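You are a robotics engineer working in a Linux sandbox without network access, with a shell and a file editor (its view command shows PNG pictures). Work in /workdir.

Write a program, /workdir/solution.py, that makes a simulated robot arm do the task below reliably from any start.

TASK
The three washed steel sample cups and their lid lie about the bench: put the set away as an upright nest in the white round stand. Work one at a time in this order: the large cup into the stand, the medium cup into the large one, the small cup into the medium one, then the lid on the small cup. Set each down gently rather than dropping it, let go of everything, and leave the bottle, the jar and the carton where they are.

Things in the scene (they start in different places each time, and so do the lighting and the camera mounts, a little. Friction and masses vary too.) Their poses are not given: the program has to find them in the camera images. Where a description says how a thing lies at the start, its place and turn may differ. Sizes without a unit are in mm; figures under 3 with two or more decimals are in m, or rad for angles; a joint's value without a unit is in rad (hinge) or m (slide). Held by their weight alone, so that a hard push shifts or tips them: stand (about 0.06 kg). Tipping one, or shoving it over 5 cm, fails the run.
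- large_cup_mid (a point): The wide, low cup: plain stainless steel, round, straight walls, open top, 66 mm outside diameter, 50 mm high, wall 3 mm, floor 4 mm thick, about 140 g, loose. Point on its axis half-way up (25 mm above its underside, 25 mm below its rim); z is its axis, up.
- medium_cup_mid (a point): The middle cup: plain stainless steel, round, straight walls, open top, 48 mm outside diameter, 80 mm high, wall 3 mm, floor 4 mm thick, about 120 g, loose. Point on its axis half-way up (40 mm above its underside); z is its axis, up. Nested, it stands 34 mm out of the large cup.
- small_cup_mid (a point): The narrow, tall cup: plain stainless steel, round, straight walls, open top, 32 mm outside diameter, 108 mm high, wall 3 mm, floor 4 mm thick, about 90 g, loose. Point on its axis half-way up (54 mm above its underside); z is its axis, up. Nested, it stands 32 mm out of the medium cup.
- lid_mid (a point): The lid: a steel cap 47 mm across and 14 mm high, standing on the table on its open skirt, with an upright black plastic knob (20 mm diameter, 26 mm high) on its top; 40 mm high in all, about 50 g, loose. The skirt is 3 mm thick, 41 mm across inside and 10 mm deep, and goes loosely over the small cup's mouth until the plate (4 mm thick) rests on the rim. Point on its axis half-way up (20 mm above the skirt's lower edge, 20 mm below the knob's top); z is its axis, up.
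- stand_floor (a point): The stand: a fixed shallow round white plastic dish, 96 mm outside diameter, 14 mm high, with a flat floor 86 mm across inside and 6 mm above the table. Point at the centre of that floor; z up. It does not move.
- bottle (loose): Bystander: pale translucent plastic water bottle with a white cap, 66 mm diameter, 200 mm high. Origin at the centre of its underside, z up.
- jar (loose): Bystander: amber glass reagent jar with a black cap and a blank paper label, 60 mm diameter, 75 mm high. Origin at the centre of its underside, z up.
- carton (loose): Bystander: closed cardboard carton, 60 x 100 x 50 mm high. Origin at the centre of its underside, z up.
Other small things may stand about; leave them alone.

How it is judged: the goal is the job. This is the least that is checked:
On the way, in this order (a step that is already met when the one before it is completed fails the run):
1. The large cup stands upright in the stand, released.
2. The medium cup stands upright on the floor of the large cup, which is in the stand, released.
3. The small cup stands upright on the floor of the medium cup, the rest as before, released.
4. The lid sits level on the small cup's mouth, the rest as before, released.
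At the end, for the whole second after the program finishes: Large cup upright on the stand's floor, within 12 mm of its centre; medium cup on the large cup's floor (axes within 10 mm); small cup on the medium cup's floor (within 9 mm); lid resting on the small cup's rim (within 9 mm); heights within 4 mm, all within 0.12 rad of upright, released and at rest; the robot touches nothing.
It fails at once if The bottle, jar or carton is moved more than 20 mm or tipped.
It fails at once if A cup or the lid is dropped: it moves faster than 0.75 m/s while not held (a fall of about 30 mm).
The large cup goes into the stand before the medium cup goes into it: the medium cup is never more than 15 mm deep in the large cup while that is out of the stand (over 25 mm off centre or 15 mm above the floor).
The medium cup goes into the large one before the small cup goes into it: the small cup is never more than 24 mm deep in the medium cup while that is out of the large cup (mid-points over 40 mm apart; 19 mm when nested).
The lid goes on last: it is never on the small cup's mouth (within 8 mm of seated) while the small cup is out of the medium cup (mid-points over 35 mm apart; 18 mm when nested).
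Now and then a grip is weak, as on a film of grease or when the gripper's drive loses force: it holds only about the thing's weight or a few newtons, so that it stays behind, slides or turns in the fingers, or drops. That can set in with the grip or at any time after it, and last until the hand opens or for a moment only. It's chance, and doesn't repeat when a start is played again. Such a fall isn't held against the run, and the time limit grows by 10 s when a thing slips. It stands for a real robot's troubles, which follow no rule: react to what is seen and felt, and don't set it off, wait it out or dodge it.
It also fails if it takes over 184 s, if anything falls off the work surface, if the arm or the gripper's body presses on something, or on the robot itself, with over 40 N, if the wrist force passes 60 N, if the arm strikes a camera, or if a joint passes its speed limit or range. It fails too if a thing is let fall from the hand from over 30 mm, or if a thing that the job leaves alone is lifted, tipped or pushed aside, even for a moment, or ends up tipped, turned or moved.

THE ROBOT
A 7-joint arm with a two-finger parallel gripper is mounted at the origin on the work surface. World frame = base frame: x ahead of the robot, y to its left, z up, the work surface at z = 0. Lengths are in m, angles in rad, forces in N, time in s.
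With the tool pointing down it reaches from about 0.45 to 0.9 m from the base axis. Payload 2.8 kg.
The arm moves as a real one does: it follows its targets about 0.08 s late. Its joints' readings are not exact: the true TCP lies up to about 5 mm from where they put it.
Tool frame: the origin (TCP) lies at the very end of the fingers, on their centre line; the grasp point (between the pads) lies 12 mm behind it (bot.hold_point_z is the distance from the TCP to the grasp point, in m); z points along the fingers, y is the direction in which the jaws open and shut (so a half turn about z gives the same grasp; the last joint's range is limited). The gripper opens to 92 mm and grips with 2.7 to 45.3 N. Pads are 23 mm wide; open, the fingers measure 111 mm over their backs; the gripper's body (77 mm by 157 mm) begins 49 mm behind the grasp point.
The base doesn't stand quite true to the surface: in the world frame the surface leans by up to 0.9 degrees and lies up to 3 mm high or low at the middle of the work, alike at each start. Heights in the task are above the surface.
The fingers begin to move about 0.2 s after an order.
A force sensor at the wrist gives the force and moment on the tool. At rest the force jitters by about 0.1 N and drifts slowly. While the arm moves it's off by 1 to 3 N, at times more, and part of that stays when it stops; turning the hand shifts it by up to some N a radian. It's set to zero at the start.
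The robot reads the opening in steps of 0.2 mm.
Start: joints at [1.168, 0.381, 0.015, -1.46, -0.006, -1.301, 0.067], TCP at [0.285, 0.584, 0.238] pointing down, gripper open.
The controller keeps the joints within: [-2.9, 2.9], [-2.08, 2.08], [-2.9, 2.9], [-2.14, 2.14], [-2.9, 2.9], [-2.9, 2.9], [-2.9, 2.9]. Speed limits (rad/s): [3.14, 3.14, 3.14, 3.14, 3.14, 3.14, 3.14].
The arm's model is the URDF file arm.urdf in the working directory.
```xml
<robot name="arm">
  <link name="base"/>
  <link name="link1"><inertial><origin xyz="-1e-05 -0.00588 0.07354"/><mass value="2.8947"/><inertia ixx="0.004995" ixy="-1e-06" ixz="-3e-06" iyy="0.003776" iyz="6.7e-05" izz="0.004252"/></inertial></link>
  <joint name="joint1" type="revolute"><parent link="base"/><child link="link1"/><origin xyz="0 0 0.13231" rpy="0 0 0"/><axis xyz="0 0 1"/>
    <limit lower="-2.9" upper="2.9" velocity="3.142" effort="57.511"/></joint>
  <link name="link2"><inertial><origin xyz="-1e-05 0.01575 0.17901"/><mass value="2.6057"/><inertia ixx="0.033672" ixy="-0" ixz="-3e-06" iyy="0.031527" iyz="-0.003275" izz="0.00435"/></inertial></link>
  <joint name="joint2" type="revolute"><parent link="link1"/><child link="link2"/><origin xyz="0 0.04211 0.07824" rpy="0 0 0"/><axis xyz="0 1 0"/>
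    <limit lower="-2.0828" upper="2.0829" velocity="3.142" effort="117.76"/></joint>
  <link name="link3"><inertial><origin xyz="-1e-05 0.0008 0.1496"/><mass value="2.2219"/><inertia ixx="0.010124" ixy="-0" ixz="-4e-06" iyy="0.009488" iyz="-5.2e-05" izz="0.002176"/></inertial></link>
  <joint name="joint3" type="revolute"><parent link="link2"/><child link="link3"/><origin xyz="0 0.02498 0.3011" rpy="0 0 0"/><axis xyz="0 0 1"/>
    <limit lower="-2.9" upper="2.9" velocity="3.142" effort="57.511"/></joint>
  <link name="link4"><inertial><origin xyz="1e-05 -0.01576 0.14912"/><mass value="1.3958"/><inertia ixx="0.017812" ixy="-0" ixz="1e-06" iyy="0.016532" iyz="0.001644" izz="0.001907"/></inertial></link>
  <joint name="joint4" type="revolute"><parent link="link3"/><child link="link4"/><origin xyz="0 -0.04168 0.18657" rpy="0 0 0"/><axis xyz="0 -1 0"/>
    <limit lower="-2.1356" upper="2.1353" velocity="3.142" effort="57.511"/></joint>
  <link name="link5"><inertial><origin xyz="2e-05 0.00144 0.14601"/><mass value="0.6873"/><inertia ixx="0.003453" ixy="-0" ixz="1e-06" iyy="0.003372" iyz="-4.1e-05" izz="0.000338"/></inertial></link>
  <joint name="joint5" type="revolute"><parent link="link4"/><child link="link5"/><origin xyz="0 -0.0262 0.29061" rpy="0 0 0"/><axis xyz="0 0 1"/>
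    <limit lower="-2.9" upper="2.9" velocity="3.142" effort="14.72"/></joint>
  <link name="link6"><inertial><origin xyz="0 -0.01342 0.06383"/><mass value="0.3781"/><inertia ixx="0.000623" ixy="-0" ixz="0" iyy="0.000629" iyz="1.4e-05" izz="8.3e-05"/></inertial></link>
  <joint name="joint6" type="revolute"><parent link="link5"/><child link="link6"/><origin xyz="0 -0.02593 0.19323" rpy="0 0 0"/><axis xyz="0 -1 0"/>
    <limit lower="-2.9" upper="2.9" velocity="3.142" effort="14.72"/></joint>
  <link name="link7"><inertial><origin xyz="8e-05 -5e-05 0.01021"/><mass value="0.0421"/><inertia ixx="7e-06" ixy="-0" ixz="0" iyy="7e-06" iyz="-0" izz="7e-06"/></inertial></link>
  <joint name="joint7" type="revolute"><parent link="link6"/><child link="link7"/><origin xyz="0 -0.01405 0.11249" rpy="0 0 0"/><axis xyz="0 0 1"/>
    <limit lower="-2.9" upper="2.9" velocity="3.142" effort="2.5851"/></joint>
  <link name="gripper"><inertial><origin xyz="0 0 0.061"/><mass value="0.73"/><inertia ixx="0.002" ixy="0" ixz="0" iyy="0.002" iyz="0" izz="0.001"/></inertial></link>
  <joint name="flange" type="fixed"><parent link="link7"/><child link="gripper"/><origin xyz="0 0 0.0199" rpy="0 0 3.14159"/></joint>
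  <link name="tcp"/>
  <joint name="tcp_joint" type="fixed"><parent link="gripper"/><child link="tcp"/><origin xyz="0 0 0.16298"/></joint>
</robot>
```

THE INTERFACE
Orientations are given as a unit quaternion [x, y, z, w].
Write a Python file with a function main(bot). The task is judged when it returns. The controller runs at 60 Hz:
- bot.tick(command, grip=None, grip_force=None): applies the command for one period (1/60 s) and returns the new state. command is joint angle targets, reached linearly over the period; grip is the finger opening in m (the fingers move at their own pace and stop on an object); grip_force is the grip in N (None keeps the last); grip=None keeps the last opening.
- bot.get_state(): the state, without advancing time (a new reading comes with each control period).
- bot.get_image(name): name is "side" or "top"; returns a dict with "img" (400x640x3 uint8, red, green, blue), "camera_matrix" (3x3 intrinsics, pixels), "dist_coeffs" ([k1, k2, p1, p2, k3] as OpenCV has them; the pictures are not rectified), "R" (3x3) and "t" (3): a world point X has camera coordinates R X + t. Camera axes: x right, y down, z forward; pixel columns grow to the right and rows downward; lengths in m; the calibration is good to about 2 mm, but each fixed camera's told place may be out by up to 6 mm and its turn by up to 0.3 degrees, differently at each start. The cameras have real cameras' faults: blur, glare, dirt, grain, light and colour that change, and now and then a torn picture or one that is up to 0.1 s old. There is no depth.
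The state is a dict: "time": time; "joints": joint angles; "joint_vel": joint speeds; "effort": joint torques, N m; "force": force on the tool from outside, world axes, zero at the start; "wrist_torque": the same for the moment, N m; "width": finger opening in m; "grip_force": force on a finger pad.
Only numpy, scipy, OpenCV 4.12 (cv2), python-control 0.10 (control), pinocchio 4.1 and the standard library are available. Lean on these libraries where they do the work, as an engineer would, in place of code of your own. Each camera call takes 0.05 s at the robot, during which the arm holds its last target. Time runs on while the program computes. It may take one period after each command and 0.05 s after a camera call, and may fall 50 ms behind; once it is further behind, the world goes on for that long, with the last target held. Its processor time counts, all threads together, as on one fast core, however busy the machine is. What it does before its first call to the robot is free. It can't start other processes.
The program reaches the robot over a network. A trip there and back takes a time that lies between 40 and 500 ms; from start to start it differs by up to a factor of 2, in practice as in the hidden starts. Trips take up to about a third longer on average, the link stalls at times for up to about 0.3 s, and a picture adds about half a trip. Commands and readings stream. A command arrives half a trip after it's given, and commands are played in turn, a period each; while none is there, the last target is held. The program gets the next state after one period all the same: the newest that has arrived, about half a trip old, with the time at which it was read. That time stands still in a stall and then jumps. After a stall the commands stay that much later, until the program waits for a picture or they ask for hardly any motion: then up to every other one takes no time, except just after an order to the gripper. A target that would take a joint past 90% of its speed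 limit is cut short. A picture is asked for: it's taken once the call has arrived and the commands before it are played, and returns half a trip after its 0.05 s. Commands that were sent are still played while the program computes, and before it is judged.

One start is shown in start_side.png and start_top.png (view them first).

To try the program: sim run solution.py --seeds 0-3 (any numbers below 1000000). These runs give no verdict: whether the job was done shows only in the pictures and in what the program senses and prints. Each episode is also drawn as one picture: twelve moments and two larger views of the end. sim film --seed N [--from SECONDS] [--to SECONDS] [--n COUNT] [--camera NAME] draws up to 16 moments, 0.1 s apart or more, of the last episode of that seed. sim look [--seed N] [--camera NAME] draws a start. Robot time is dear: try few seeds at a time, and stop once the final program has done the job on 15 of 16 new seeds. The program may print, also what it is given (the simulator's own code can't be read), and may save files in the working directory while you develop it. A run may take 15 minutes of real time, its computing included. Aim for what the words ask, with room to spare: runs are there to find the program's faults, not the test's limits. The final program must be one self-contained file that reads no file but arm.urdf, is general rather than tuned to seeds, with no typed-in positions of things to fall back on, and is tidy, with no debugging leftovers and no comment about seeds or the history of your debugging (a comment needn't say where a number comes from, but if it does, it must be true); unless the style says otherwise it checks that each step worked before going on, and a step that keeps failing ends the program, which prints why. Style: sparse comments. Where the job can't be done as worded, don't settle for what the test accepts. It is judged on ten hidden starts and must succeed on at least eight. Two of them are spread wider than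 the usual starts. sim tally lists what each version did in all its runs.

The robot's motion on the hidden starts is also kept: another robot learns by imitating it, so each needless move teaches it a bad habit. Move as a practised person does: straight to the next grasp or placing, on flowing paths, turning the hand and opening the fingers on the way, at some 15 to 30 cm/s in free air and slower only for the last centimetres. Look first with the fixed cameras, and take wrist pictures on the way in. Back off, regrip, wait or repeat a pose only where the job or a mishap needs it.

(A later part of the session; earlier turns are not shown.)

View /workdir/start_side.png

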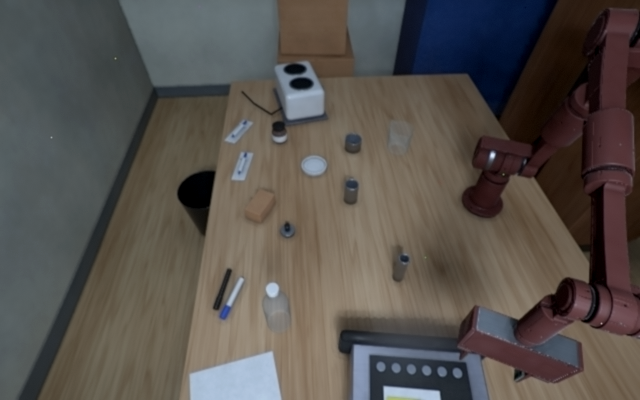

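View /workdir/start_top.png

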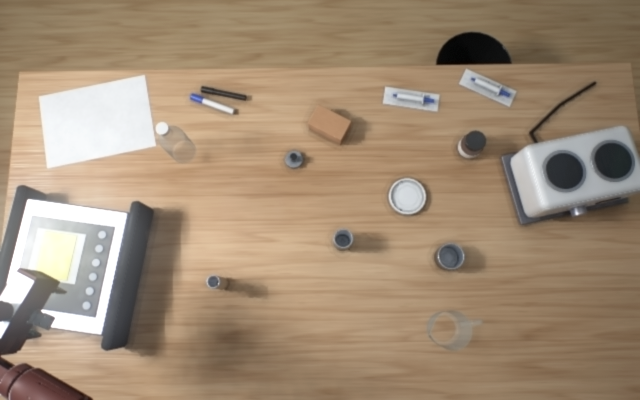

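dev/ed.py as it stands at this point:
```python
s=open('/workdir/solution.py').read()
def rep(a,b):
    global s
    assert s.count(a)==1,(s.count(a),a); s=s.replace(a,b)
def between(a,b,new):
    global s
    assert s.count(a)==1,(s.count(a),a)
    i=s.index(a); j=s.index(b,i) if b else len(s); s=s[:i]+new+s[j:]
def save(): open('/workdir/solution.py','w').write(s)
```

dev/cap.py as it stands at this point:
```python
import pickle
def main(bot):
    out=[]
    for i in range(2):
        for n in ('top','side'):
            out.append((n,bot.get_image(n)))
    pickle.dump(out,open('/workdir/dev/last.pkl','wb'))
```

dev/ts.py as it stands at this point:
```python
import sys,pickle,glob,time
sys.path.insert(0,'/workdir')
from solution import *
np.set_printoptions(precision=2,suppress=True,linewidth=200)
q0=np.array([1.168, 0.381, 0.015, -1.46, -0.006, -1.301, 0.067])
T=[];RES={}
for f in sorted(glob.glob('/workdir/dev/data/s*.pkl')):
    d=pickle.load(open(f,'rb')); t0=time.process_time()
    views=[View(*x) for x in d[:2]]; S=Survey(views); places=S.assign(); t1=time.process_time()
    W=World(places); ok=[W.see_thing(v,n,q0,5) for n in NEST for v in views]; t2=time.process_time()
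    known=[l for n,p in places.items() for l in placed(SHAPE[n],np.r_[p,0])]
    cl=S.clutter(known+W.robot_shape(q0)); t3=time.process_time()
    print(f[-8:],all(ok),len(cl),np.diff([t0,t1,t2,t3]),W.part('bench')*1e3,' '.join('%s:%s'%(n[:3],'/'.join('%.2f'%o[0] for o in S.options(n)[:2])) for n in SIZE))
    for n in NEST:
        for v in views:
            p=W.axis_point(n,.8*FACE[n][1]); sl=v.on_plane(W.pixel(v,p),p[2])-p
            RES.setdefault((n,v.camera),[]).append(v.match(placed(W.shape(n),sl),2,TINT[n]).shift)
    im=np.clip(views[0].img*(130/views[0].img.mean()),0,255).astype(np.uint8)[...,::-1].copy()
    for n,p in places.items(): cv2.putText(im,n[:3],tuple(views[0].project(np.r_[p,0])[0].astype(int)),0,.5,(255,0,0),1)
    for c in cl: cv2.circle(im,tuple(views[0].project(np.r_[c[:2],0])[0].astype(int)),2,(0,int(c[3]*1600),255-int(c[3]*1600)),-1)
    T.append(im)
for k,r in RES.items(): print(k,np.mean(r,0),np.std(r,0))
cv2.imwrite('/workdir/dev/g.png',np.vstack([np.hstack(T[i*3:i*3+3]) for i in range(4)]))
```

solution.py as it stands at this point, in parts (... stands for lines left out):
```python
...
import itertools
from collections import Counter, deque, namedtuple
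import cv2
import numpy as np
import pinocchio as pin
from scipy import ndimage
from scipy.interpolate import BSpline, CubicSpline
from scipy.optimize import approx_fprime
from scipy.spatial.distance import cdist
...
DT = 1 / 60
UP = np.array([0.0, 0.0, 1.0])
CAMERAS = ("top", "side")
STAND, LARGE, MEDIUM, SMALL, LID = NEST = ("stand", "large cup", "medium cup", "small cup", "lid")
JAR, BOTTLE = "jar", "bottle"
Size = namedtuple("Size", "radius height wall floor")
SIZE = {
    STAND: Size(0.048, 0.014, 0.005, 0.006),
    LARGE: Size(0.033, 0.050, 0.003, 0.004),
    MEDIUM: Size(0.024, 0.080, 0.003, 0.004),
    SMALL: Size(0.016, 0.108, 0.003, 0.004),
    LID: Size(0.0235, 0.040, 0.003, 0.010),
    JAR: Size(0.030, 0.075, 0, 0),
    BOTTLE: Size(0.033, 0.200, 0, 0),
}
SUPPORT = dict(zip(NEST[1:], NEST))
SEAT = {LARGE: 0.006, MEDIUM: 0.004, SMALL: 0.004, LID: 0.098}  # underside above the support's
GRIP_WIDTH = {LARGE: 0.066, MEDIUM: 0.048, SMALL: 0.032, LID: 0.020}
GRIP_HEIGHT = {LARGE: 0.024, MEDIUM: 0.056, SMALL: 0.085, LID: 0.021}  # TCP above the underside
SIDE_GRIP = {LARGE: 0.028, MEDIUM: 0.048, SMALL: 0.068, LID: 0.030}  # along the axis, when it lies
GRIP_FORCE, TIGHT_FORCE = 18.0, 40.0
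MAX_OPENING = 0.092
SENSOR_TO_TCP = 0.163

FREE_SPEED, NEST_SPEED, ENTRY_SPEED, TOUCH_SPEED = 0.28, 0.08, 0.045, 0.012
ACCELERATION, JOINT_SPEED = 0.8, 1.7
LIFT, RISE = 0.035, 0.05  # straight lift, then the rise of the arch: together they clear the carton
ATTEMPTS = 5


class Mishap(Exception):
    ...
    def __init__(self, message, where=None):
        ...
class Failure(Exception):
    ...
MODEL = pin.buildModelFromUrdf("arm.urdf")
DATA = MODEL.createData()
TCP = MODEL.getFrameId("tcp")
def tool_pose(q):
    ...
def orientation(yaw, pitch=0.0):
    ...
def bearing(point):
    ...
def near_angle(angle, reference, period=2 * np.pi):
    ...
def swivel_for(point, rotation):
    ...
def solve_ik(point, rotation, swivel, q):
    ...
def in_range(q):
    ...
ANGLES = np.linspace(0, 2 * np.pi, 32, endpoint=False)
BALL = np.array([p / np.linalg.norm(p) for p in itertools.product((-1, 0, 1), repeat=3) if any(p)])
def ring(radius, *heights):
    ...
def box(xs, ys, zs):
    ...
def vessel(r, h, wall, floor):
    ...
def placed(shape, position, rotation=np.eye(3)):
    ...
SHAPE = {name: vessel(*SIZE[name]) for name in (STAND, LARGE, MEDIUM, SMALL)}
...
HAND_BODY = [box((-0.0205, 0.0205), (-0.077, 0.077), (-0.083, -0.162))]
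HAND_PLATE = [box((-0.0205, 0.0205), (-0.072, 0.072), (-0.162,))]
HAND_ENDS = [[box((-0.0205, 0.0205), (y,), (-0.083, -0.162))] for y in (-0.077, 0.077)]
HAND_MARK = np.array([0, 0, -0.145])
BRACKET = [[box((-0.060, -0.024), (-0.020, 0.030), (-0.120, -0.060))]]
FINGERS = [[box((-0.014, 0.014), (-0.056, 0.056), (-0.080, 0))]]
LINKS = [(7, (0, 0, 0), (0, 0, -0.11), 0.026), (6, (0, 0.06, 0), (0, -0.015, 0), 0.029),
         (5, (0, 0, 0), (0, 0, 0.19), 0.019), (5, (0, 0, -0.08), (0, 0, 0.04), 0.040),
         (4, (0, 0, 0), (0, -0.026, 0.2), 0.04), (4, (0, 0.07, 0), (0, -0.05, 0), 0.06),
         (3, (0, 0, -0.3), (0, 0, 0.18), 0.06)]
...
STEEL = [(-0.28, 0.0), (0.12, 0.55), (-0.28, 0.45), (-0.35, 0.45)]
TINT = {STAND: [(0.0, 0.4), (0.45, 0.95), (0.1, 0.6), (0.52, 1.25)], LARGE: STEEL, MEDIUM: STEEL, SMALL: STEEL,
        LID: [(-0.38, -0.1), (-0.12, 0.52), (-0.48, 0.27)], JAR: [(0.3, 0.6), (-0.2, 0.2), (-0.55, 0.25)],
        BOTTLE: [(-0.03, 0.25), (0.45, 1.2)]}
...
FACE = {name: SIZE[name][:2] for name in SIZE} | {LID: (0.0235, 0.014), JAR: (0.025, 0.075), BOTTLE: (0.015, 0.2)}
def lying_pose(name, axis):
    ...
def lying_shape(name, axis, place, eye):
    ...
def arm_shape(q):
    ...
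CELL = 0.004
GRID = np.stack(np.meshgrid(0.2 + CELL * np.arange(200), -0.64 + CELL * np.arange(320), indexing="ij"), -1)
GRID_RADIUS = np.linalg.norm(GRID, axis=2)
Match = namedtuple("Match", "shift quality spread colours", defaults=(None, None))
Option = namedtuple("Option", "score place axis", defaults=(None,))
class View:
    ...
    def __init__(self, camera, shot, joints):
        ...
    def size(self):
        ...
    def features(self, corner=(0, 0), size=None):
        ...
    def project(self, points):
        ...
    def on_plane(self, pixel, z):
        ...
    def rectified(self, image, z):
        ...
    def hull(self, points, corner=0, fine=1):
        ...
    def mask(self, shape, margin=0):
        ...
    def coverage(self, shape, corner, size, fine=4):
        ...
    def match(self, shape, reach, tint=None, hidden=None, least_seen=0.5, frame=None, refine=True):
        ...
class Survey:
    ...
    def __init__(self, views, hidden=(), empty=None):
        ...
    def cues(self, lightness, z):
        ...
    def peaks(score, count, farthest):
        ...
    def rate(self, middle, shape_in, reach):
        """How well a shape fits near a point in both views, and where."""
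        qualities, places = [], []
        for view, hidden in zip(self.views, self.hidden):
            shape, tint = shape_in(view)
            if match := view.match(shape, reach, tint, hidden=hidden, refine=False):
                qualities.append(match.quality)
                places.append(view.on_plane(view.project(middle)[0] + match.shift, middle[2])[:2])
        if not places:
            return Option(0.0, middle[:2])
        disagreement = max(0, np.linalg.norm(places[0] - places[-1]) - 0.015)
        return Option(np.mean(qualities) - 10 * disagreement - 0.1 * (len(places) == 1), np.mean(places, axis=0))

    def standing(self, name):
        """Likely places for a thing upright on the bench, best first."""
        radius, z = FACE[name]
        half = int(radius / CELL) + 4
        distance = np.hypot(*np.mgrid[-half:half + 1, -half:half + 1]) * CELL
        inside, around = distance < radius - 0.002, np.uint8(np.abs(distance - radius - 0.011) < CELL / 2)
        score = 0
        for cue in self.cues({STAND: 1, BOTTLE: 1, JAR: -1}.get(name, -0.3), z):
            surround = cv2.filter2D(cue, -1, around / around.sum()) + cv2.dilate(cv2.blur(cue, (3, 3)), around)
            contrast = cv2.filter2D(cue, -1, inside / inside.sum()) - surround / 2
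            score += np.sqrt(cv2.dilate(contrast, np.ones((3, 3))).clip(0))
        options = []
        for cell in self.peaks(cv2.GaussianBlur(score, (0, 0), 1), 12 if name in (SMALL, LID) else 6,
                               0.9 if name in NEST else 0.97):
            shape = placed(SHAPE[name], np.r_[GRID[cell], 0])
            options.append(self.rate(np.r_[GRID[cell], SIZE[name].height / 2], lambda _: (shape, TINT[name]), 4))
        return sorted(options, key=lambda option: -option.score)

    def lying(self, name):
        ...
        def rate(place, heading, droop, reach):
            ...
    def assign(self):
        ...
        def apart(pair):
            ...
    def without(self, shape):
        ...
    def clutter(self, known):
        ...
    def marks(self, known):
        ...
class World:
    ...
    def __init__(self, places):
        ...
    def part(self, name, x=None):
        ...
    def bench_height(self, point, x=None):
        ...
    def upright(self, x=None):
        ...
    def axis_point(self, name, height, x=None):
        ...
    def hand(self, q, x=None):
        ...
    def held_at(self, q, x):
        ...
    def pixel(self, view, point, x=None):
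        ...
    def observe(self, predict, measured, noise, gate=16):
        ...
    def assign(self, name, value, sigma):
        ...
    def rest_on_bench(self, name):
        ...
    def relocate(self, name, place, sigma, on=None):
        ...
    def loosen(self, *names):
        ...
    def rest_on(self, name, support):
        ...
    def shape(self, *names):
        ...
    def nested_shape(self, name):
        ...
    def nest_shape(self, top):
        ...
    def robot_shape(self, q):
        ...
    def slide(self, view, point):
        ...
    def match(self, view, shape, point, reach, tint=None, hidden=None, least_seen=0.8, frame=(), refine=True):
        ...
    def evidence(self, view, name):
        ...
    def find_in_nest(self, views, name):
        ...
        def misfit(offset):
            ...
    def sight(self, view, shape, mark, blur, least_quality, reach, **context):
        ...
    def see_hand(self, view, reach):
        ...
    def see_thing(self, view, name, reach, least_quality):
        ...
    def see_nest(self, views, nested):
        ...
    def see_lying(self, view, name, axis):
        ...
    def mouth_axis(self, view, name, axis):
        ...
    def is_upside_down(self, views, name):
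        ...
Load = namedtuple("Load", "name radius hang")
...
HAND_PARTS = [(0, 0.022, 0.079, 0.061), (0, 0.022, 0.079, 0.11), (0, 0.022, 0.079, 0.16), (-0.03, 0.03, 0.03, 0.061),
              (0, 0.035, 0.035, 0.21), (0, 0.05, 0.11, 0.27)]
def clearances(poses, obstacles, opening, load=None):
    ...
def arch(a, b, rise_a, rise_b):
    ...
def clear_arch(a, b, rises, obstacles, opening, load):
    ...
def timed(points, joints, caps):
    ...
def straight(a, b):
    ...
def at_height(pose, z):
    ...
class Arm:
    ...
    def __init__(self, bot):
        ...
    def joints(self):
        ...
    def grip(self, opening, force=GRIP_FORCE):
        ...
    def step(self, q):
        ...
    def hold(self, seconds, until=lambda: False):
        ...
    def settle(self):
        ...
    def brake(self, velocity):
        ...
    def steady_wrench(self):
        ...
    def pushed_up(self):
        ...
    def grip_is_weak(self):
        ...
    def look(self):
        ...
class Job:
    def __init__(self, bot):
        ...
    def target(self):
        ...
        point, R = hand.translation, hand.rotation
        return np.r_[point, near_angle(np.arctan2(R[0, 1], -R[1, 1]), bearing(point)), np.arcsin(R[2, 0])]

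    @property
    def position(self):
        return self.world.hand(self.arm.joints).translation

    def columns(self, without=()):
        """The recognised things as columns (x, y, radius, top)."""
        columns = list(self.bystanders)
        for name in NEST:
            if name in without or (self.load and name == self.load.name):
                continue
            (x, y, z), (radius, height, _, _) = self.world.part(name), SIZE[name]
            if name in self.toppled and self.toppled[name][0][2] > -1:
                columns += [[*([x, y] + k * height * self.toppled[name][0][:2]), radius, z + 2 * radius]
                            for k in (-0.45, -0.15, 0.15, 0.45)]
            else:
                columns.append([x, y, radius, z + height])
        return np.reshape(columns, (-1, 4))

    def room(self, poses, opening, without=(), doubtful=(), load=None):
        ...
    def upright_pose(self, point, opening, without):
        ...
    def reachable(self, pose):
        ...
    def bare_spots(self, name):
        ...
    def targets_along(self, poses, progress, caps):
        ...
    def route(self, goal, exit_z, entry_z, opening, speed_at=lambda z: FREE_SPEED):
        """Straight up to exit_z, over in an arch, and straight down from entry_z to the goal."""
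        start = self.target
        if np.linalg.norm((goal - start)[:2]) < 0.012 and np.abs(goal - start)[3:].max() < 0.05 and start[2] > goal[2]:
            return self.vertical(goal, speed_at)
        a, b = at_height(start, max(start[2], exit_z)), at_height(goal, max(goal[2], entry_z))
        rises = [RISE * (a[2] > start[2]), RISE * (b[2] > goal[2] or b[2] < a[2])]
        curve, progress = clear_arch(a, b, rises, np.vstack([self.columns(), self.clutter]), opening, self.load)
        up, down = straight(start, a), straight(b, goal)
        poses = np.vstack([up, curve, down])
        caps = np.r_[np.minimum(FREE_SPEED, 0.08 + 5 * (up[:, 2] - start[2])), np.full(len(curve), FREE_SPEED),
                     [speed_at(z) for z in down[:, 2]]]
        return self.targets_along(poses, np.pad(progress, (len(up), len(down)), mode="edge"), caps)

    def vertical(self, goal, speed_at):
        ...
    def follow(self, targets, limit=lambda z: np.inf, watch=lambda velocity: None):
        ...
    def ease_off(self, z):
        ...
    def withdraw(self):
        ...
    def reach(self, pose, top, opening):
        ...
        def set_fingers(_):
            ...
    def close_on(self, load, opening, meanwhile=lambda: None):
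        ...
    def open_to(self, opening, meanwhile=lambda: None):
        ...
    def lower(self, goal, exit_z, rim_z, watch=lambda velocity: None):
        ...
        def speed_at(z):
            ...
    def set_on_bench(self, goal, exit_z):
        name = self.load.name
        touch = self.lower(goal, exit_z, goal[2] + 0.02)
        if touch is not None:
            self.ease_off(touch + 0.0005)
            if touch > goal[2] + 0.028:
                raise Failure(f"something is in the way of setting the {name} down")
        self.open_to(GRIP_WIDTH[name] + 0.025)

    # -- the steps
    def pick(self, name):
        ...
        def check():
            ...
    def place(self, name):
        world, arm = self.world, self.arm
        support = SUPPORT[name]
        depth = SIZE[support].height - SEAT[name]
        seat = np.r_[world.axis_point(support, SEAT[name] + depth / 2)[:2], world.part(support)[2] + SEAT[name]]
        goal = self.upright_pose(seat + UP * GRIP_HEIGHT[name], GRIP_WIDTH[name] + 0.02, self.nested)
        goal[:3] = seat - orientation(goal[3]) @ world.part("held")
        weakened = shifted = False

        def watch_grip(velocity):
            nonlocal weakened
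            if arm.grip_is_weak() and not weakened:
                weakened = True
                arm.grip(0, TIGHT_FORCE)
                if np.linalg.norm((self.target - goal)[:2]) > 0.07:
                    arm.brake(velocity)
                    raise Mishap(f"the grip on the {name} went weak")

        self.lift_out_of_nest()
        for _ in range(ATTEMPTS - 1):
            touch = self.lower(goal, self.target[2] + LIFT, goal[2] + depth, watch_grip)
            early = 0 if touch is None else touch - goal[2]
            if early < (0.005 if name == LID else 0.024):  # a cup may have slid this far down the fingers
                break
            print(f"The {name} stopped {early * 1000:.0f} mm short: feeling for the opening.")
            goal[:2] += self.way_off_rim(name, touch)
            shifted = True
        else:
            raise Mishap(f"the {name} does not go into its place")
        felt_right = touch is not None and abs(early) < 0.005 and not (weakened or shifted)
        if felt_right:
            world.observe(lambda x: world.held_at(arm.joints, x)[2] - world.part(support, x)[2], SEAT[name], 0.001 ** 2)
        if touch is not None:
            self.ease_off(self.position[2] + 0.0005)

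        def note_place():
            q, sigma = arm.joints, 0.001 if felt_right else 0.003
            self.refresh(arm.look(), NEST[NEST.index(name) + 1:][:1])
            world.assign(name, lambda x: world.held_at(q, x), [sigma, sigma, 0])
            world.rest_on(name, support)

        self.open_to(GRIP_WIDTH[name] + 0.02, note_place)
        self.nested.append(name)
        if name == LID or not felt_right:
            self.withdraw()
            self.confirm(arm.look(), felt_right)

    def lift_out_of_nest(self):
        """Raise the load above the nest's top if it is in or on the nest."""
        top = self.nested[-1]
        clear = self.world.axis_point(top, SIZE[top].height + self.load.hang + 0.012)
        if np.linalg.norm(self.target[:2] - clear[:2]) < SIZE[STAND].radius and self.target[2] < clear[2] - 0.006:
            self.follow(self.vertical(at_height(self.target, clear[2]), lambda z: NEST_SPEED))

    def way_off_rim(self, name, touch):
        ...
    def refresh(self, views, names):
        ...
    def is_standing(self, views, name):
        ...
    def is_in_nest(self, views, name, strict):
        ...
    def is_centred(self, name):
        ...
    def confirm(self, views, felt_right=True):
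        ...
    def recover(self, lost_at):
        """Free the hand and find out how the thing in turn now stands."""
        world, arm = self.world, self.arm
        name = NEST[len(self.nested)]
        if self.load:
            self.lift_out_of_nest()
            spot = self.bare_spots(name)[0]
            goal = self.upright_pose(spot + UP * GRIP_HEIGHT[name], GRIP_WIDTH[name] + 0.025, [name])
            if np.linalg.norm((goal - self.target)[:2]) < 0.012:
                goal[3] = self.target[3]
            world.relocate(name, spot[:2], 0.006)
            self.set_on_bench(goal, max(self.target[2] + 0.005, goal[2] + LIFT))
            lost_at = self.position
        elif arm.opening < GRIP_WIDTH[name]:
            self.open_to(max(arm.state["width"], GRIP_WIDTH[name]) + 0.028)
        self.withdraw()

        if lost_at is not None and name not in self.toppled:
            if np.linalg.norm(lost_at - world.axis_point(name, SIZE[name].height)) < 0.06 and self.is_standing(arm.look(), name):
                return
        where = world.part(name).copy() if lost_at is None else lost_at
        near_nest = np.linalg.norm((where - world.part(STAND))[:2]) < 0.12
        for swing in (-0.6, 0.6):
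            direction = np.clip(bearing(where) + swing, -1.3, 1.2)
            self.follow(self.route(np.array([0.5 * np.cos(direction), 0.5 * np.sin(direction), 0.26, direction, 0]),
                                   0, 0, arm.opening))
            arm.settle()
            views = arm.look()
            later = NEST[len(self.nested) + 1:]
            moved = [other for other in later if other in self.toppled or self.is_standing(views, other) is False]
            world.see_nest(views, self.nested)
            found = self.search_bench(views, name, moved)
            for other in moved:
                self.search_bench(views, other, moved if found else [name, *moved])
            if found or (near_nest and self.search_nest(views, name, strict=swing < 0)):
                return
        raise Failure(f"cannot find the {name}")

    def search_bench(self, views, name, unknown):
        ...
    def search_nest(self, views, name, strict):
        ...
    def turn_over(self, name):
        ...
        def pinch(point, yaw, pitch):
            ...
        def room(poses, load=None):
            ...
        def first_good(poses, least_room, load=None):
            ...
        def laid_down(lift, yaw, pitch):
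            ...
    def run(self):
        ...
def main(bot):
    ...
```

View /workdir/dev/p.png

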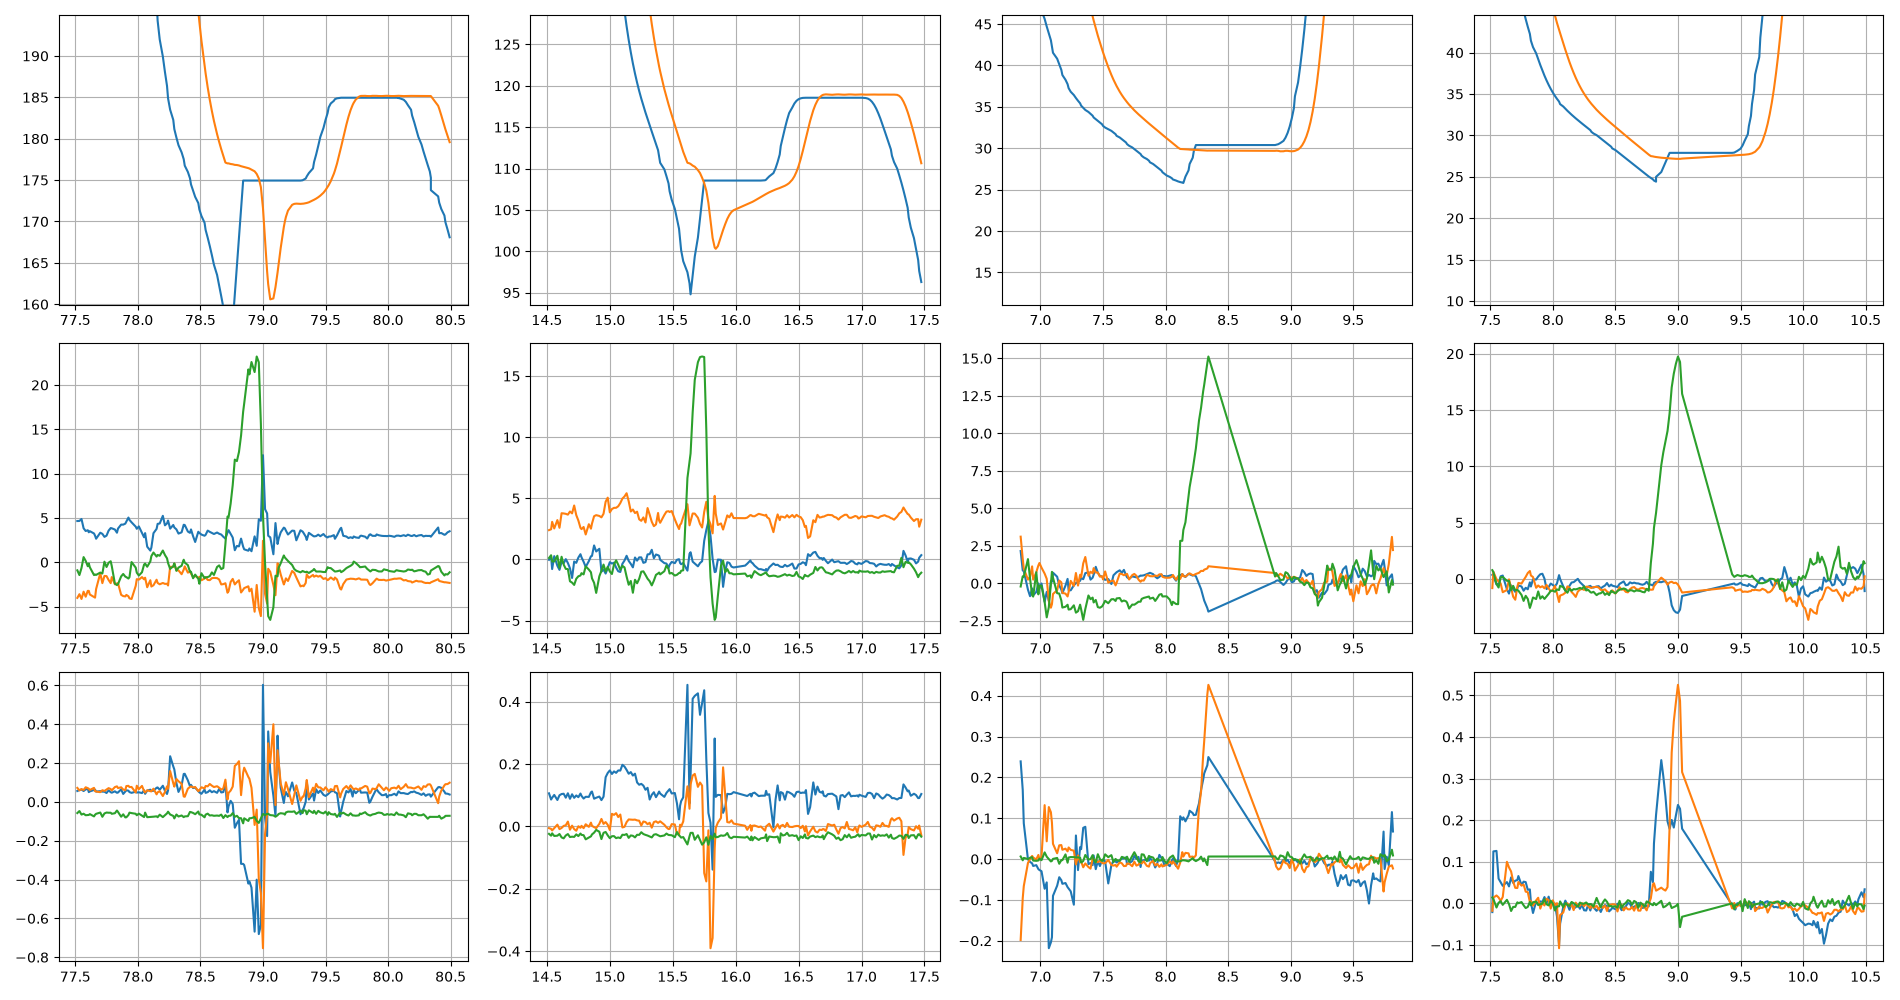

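```bash
cd /workdir; export OMP_NUM_THREADS=1 OPENBLAS_NUM_THREADS=1; rm dev/fault.json; python - <<'E'
import sys; sys.path.insert(0,'dev')
from ed import *
rep("0.28, 0.08, 0.045, 0.012","0.28, 0.08, 0.045, 0.010")
rep("self.ease_off(self.position[2] + 0.0005)","self.ease_off(touch + 0.001)")
rep("self.ease_off(touch + 0.0005)","self.ease_off(touch + 0.001)")
rep(" < 0.05 and start[2] > goal[2]:"," < 0.05:")
between('''        if self.load:
            self.lift_out''',"        elif arm.opening <",'''        if self.load:
            origin = world.axis_point(name, GRIP_HEIGHT[name])
            if np.linalg.norm((self.target[:3] - origin)[:2]) < 0.01 and not self.near_nest(origin, 0.06):
                self.set_on_bench(np.r_[origin, self.target[3:]], 0)
                return
            self.lift_out_of_nest()
            spot = self.bare_spots(name)[0]
            goal = self.upright_pose(spot + UP * GRIP_HEIGHT[name], GRIP_WIDTH[name] + 0.025, [name])
            if np.linalg.norm((goal - self.target)[:2]) < 0.012:
                goal[3] = self.target[3]
            world.relocate(name, spot[:2], 0.006)
            self.set_on_bench(goal, max(self.target[2] + 0.005, goal[2] + LIFT))
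            lost_at = self.position
''')
rep("        near_nest = np.linalg.norm((where - world.part(STAND))[:2]) < 0.12\n","")
rep("(near_nest and self.search_nest","(self.near_nest(where, 0.12) and self.search_nest")
rep("if np.linalg.norm(self.target[:2] - clear[:2]) < SIZE[STAND].radius and","if self.near_nest(self.target, SIZE[STAND].radius) and")
rep("                if np.linalg.norm((self.target - goal)[:2]) > 0.07:","                if not self.near_nest(self.target, 0.07):")
rep("    def columns(self",'''    def near_nest(self, point, distance):
        return np.linalg.norm(point[:2] - self.world.part(STAND)[:2]) < distance

    def columns(self''')
rep("GRIP_WIDTH[name] + 0.025)\n\n    # -- the","GRIP_WIDTH[name] + 0.028)\n\n    # -- the")
between("        if not places:\n","    def standing(",'''        options = [Option(quality - 0.22, place) for quality, place in zip(qualities, places)]
        if len(places) == 2:
            disagreement = max(0, np.linalg.norm(places[0] - places[1]) - 0.015)
            options.append(Option(np.mean(qualities) - 10 * disagreement, np.mean(places, axis=0)))
        return max(options, key=lambda option: option.score, default=Option(0.0, middle[:2]))

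''')
rep('"""How well a shape fits near a point in both views, and where."""','"""How well a shape fits near a point, and where. One view alone counts for less."""')
save()
E
mkdir -p dev/caps; cat > dev/cap.py <<'E'
import pickle,glob
def main(bot):
    out=[(n,bot.get_image(n)) for n in ('top','side')]
    pickle.dump(out,open('/workdir/dev/caps/c%d.pkl'%(abs(out[0][1]['t'][1])*1e7),'wb'))
E
sim run dev/cap.py --seeds 200-229 | tail -1
cat > dev/ts.py <<'E'
import sys,pickle,glob,time,copy
sys.path.insert(0,'/workdir')
from solution import *
from multiprocessing import Pool
q0=np.array([1.168, 0.381, 0.015, -1.46, -0.006, -1.301, 0.067])
def one(f):
    d=pickle.load(open(f,'rb')); views=[View(*x,q0) for x in d[:2]]; S=Survey(views); places=S.assign()
    txt=f[-12:]+' '+' '.join('%s:%s'%(n[:3],'/'.join('%.2f'%o[0] for o in S.standing(n)[:2])) for n in SIZE)
    W=World(places); ok=[W.see_thing(v,n,5,.25) for n in NEST for v in views]; txt+=' '+str([i for i,o in enumerate(ok) if not o])
    bad=[]
    for c,n in ((1,LID),(1,SMALL),(0,LID),(0,MEDIUM)):
        vs=copy.deepcopy(views); m=vs[c].mask(W.shape(n),3); vs[c].img=cv2.inpaint(vs[c].img,np.uint8(m),5,cv2.INPAINT_TELEA); p=Survey(vs).assign()
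        if n not in p or np.linalg.norm(p[n]-places[n])>.02: bad.append((c,n,n in p))
    im=np.clip(views[0].img*(130/views[0].img.mean()),0,255).astype(np.uint8)[...,::-1].copy()
    for n,p in places.items(): cv2.putText(im,n[:3],tuple(views[0].project(np.r_[p,0])[0].astype(int)+[8,14]),0,.5,(255,0,0),1)
    return txt+str(bad),im[70:330,130:514],places
R=Pool(4).map(one,sorted(glob.glob('/workdir/dev/caps/*.pkl')))
for r in R: print(r[0])
P=np.array([r[2][n] for r in R for n in NEST]); print(P.min(0),P.max(0),np.hypot(*P.T).min(),np.hypot(*P.T).max())
T=[r[1] for r in R]; cv2.imwrite('/workdir/dev/g.png',np.vstack([np.hstack(T[i*5:i*5+5]) for i in range(6)]))
E
python dev/ts.py
```

View /workdir/dev/g.png

```text
30 run
c5375623.pkl sta:0.86/0.46 lar:0.72/0.54 med:0.73/0.51 sma:0.65/0.41 lid:0.74/0.47 jar:0.73/0.47 bot:0.71/0.30 [][(0, 'lid', True), (0, 'medium cup', False)]
c5392516.pkl sta:0.85/0.51 lar:0.72/0.50 med:0.65/0.45 sma:0.55/0.38 lid:0.76/0.44 jar:0.70/0.49 bot:0.68/0.28 [][(1, 'small cup', True), (0, 'medium cup', False)]
c5412234.pkl sta:0.84/0.40 lar:0.60/0.41 med:0.54/0.31 sma:0.49/0.41 lid:0.69/0.45 jar:0.37/0.32 bot:0.66/0.25 [][(1, 'small cup', True), (0, 'lid', True), (0, 'medium cup', False)]
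c5421263.pkl sta:0.88/0.49 lar:0.71/0.52 med:0.67/0.34 sma:0.49/0.29 lid:0.74/0.43 jar:0.74/0.41 bot:0.64/0.21 [][(0, 'medium cup', False)]
c5425522.pkl sta:0.89/0.49 lar:0.73/0.55 med:0.72/0.49 sma:0.66/0.40 lid:0.79/0.45 jar:0.69/0.44 bot:0.72/0.22 [][]
c5434113.pkl sta:0.88/0.46 lar:0.78/0.46 med:0.72/0.52 sma:0.56/0.41 lid:0.75/0.46 jar:0.74/0.47 bot:0.74/0.25 [][(0, 'lid', True), (0, 'medium cup', False)]
c5436682.pkl sta:0.84/0.37 lar:0.58/0.50 med:0.59/0.44 sma:0.57/0.36 lid:0.73/0.38 jar:0.70/0.38 bot:0.52/0.24 [][(0, 'medium cup', True)]
c5476914.pkl sta:0.85/0.44 lar:0.59/0.40 med:0.63/0.26 sma:0.59/0.43 lid:0.66/0.45 jar:0.63/0.36 bot:0.74/0.27 [][(1, 'lid', True), (1, 'small cup', True), (0, 'lid', True), (0, 'medium cup', False)]
c5532538.pkl sta:0.88/0.44 lar:0.72/0.49 med:0.71/0.52 sma:0.67/0.43 lid:0.75/0.48 jar:0.75/0.51 bot:0.67/0.17 [][(0, 'medium cup', False)]
c5554550.pkl sta:0.89/0.48 lar:0.75/0.54 med:0.71/0.49 sma:0.67/0.41 lid:0.77/0.47 jar:0.64/0.51 bot:0.74/0.22 [][(0, 'medium cup', False)]
c5561986.pkl sta:0.84/0.47 lar:0.62/0.47 med:0.62/0.46 sma:0.60/0.41 lid:0.61/0.40 jar:0.69/0.37 bot:0.76/0.32 [][(0, 'lid', True), (0, 'medium cup', False)]
c5562565.pkl sta:0.84/0.48 lar:0.60/0.48 med:0.60/0.49 sma:0.45/0.42 lid:0.80/0.47 jar:0.78/0.40 bot:0.67/0.30 [7][(0, 'medium cup', False)]
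c5566660.pkl sta:0.84/0.51 lar:0.64/0.48 med:0.52/0.40 sma:0.52/0.37 lid:0.67/0.47 jar:0.74/0.38 bot:0.51/0.28 [][(0, 'lid', True), (0, 'medium cup', False)]
c5575207.pkl sta:0.89/0.47 lar:0.68/0.47 med:0.71/0.46 sma:0.51/0.41 lid:0.73/0.42 jar:0.71/0.42 bot:0.77/0.21 [][(1, 'small cup', True), (0, 'medium cup', True)]
c5605624.pkl sta:0.83/0.39 lar:0.71/0.45 med:0.69/0.43 sma:0.66/0.35 lid:0.73/0.44 jar:0.72/0.38 bot:0.52/0.27 [][(0, 'medium cup', False)]
c5622761.pkl sta:0.89/0.48 lar:0.64/0.46 med:0.72/0.39 sma:0.65/0.44 lid:0.74/0.41 jar:0.67/0.42 bot:0.71/0.31 [][(0, 'medium cup', False)]
c5635710.pkl sta:0.83/0.43 lar:0.66/0.41 med:0.61/0.43 sma:0.52/0.35 lid:0.65/0.44 jar:0.73/0.41 bot:0.67/0.20 [][(1, 'small cup', True), (0, 'lid', True), (0, 'medium cup', False)]
c5637245.pkl sta:0.89/0.48 lar:0.69/0.52 med:0.69/0.42 sma:0.64/0.44 lid:0.77/0.43 jar:0.68/0.40 bot:0.72/0.22 [][(1, 'small cup', True), (0, 'lid', True), (0, 'medium cup', False)]
c5640500.pkl sta:0.84/0.47 lar:0.48/0.38 med:0.62/0.38 sma:0.56/0.45 lid:0.70/0.40 jar:0.70/0.33 bot:0.72/0.30 [][(0, 'lid', True), (0, 'medium cup', False)]
c5642906.pkl sta:0.89/0.48 lar:0.61/0.45 med:0.60/0.44 sma:0.56/0.44 lid:0.60/0.41 jar:0.74/0.40 bot:0.76/0.24 [][(1, 'small cup', True), (0, 'lid', True), (0, 'medium cup', False)]
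c5646857.pkl sta:0.89/0.40 lar:0.67/0.45 med:0.61/0.39 sma:0.58/0.42 lid:0.71/0.44 jar:0.67/0.38 bot:0.76/0.25 [][(0, 'lid', True), (0, 'medium cup', True)]
c5650581.pkl sta:0.89/0.49 lar:0.70/0.47 med:0.65/0.39 sma:0.59/0.40 lid:0.71/0.45 jar:0.74/0.35 bot:0.78/0.31 [][(1, 'small cup', True)]
c5658307.pkl sta:0.88/0.50 lar:0.72/0.45 med:0.61/0.45 sma:0.65/0.40 lid:0.77/0.43 jar:0.73/0.40 bot:0.68/0.22 [][(0, 'medium cup', True)]
c5696296.pkl sta:0.91/0.47 lar:0.71/0.48 med:0.73/0.44 sma:0.65/0.46 lid:0.69/0.48 jar:0.80/0.44 bot:0.77/0.27 [][(0, 'lid', True), (0, 'medium cup', False)]
c5705127.pkl sta:0.88/0.46 lar:0.70/0.55 med:0.61/0.43 sma:0.50/0.34 lid:0.77/0.44 jar:0.71/0.42 bot:0.68/0.22 [][(0, 'medium cup', False)]
c5708425.pkl sta:0.86/0.41 lar:0.52/0.38 med:0.54/0.33 sma:0.51/0.35 lid:0.67/0.39 jar:0.48/0.32 bot:0.62/0.33 [][(1, 'small cup', True), (0, 'lid', True), (0, 'medium cup', False)]
c5709386.pkl sta:0.89/0.48 lar:0.65/0.44 med:0.62/0.43 sma:0.55/0.44 lid:0.72/0.45 jar:0.69/0.44 bot:0.72/0.33 [][(1, 'lid', True), (1, 'small cup', True), (0, 'lid', True), (0, 'medium cup', False)]
c5736982.pkl sta:0.87/0.50 lar:0.70/0.45 med:0.69/0.42 sma:0.67/0.37 lid:0.75/0.48 jar:0.78/0.45 bot:0.80/0.17 [][(0, 'medium cup', False)]
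c5762580.pkl sta:0.81/0.45 lar:0.55/0.31 med:0.54/0.45 sma:0.55/0.37 lid:0.64/0.41 jar:0.70/0.30 bot:0.66/0.29 [][(0, 'lid', True), (0, 'medium cup', False)]
c5867079.pkl sta:0.87/0.46 lar:0.70/0.46 med:0.63/0.43 sma:0.62/0.39 lid:0.68/0.42 jar:0.77/0.43 bot:0.70/0.25 [][(0, 'lid', True), (0, 'medium cup', True)]
[ 0.34535155 -0.36833322] [0.69956598 0.38113073] 0.4132249929514124 0.7190940801254417
```

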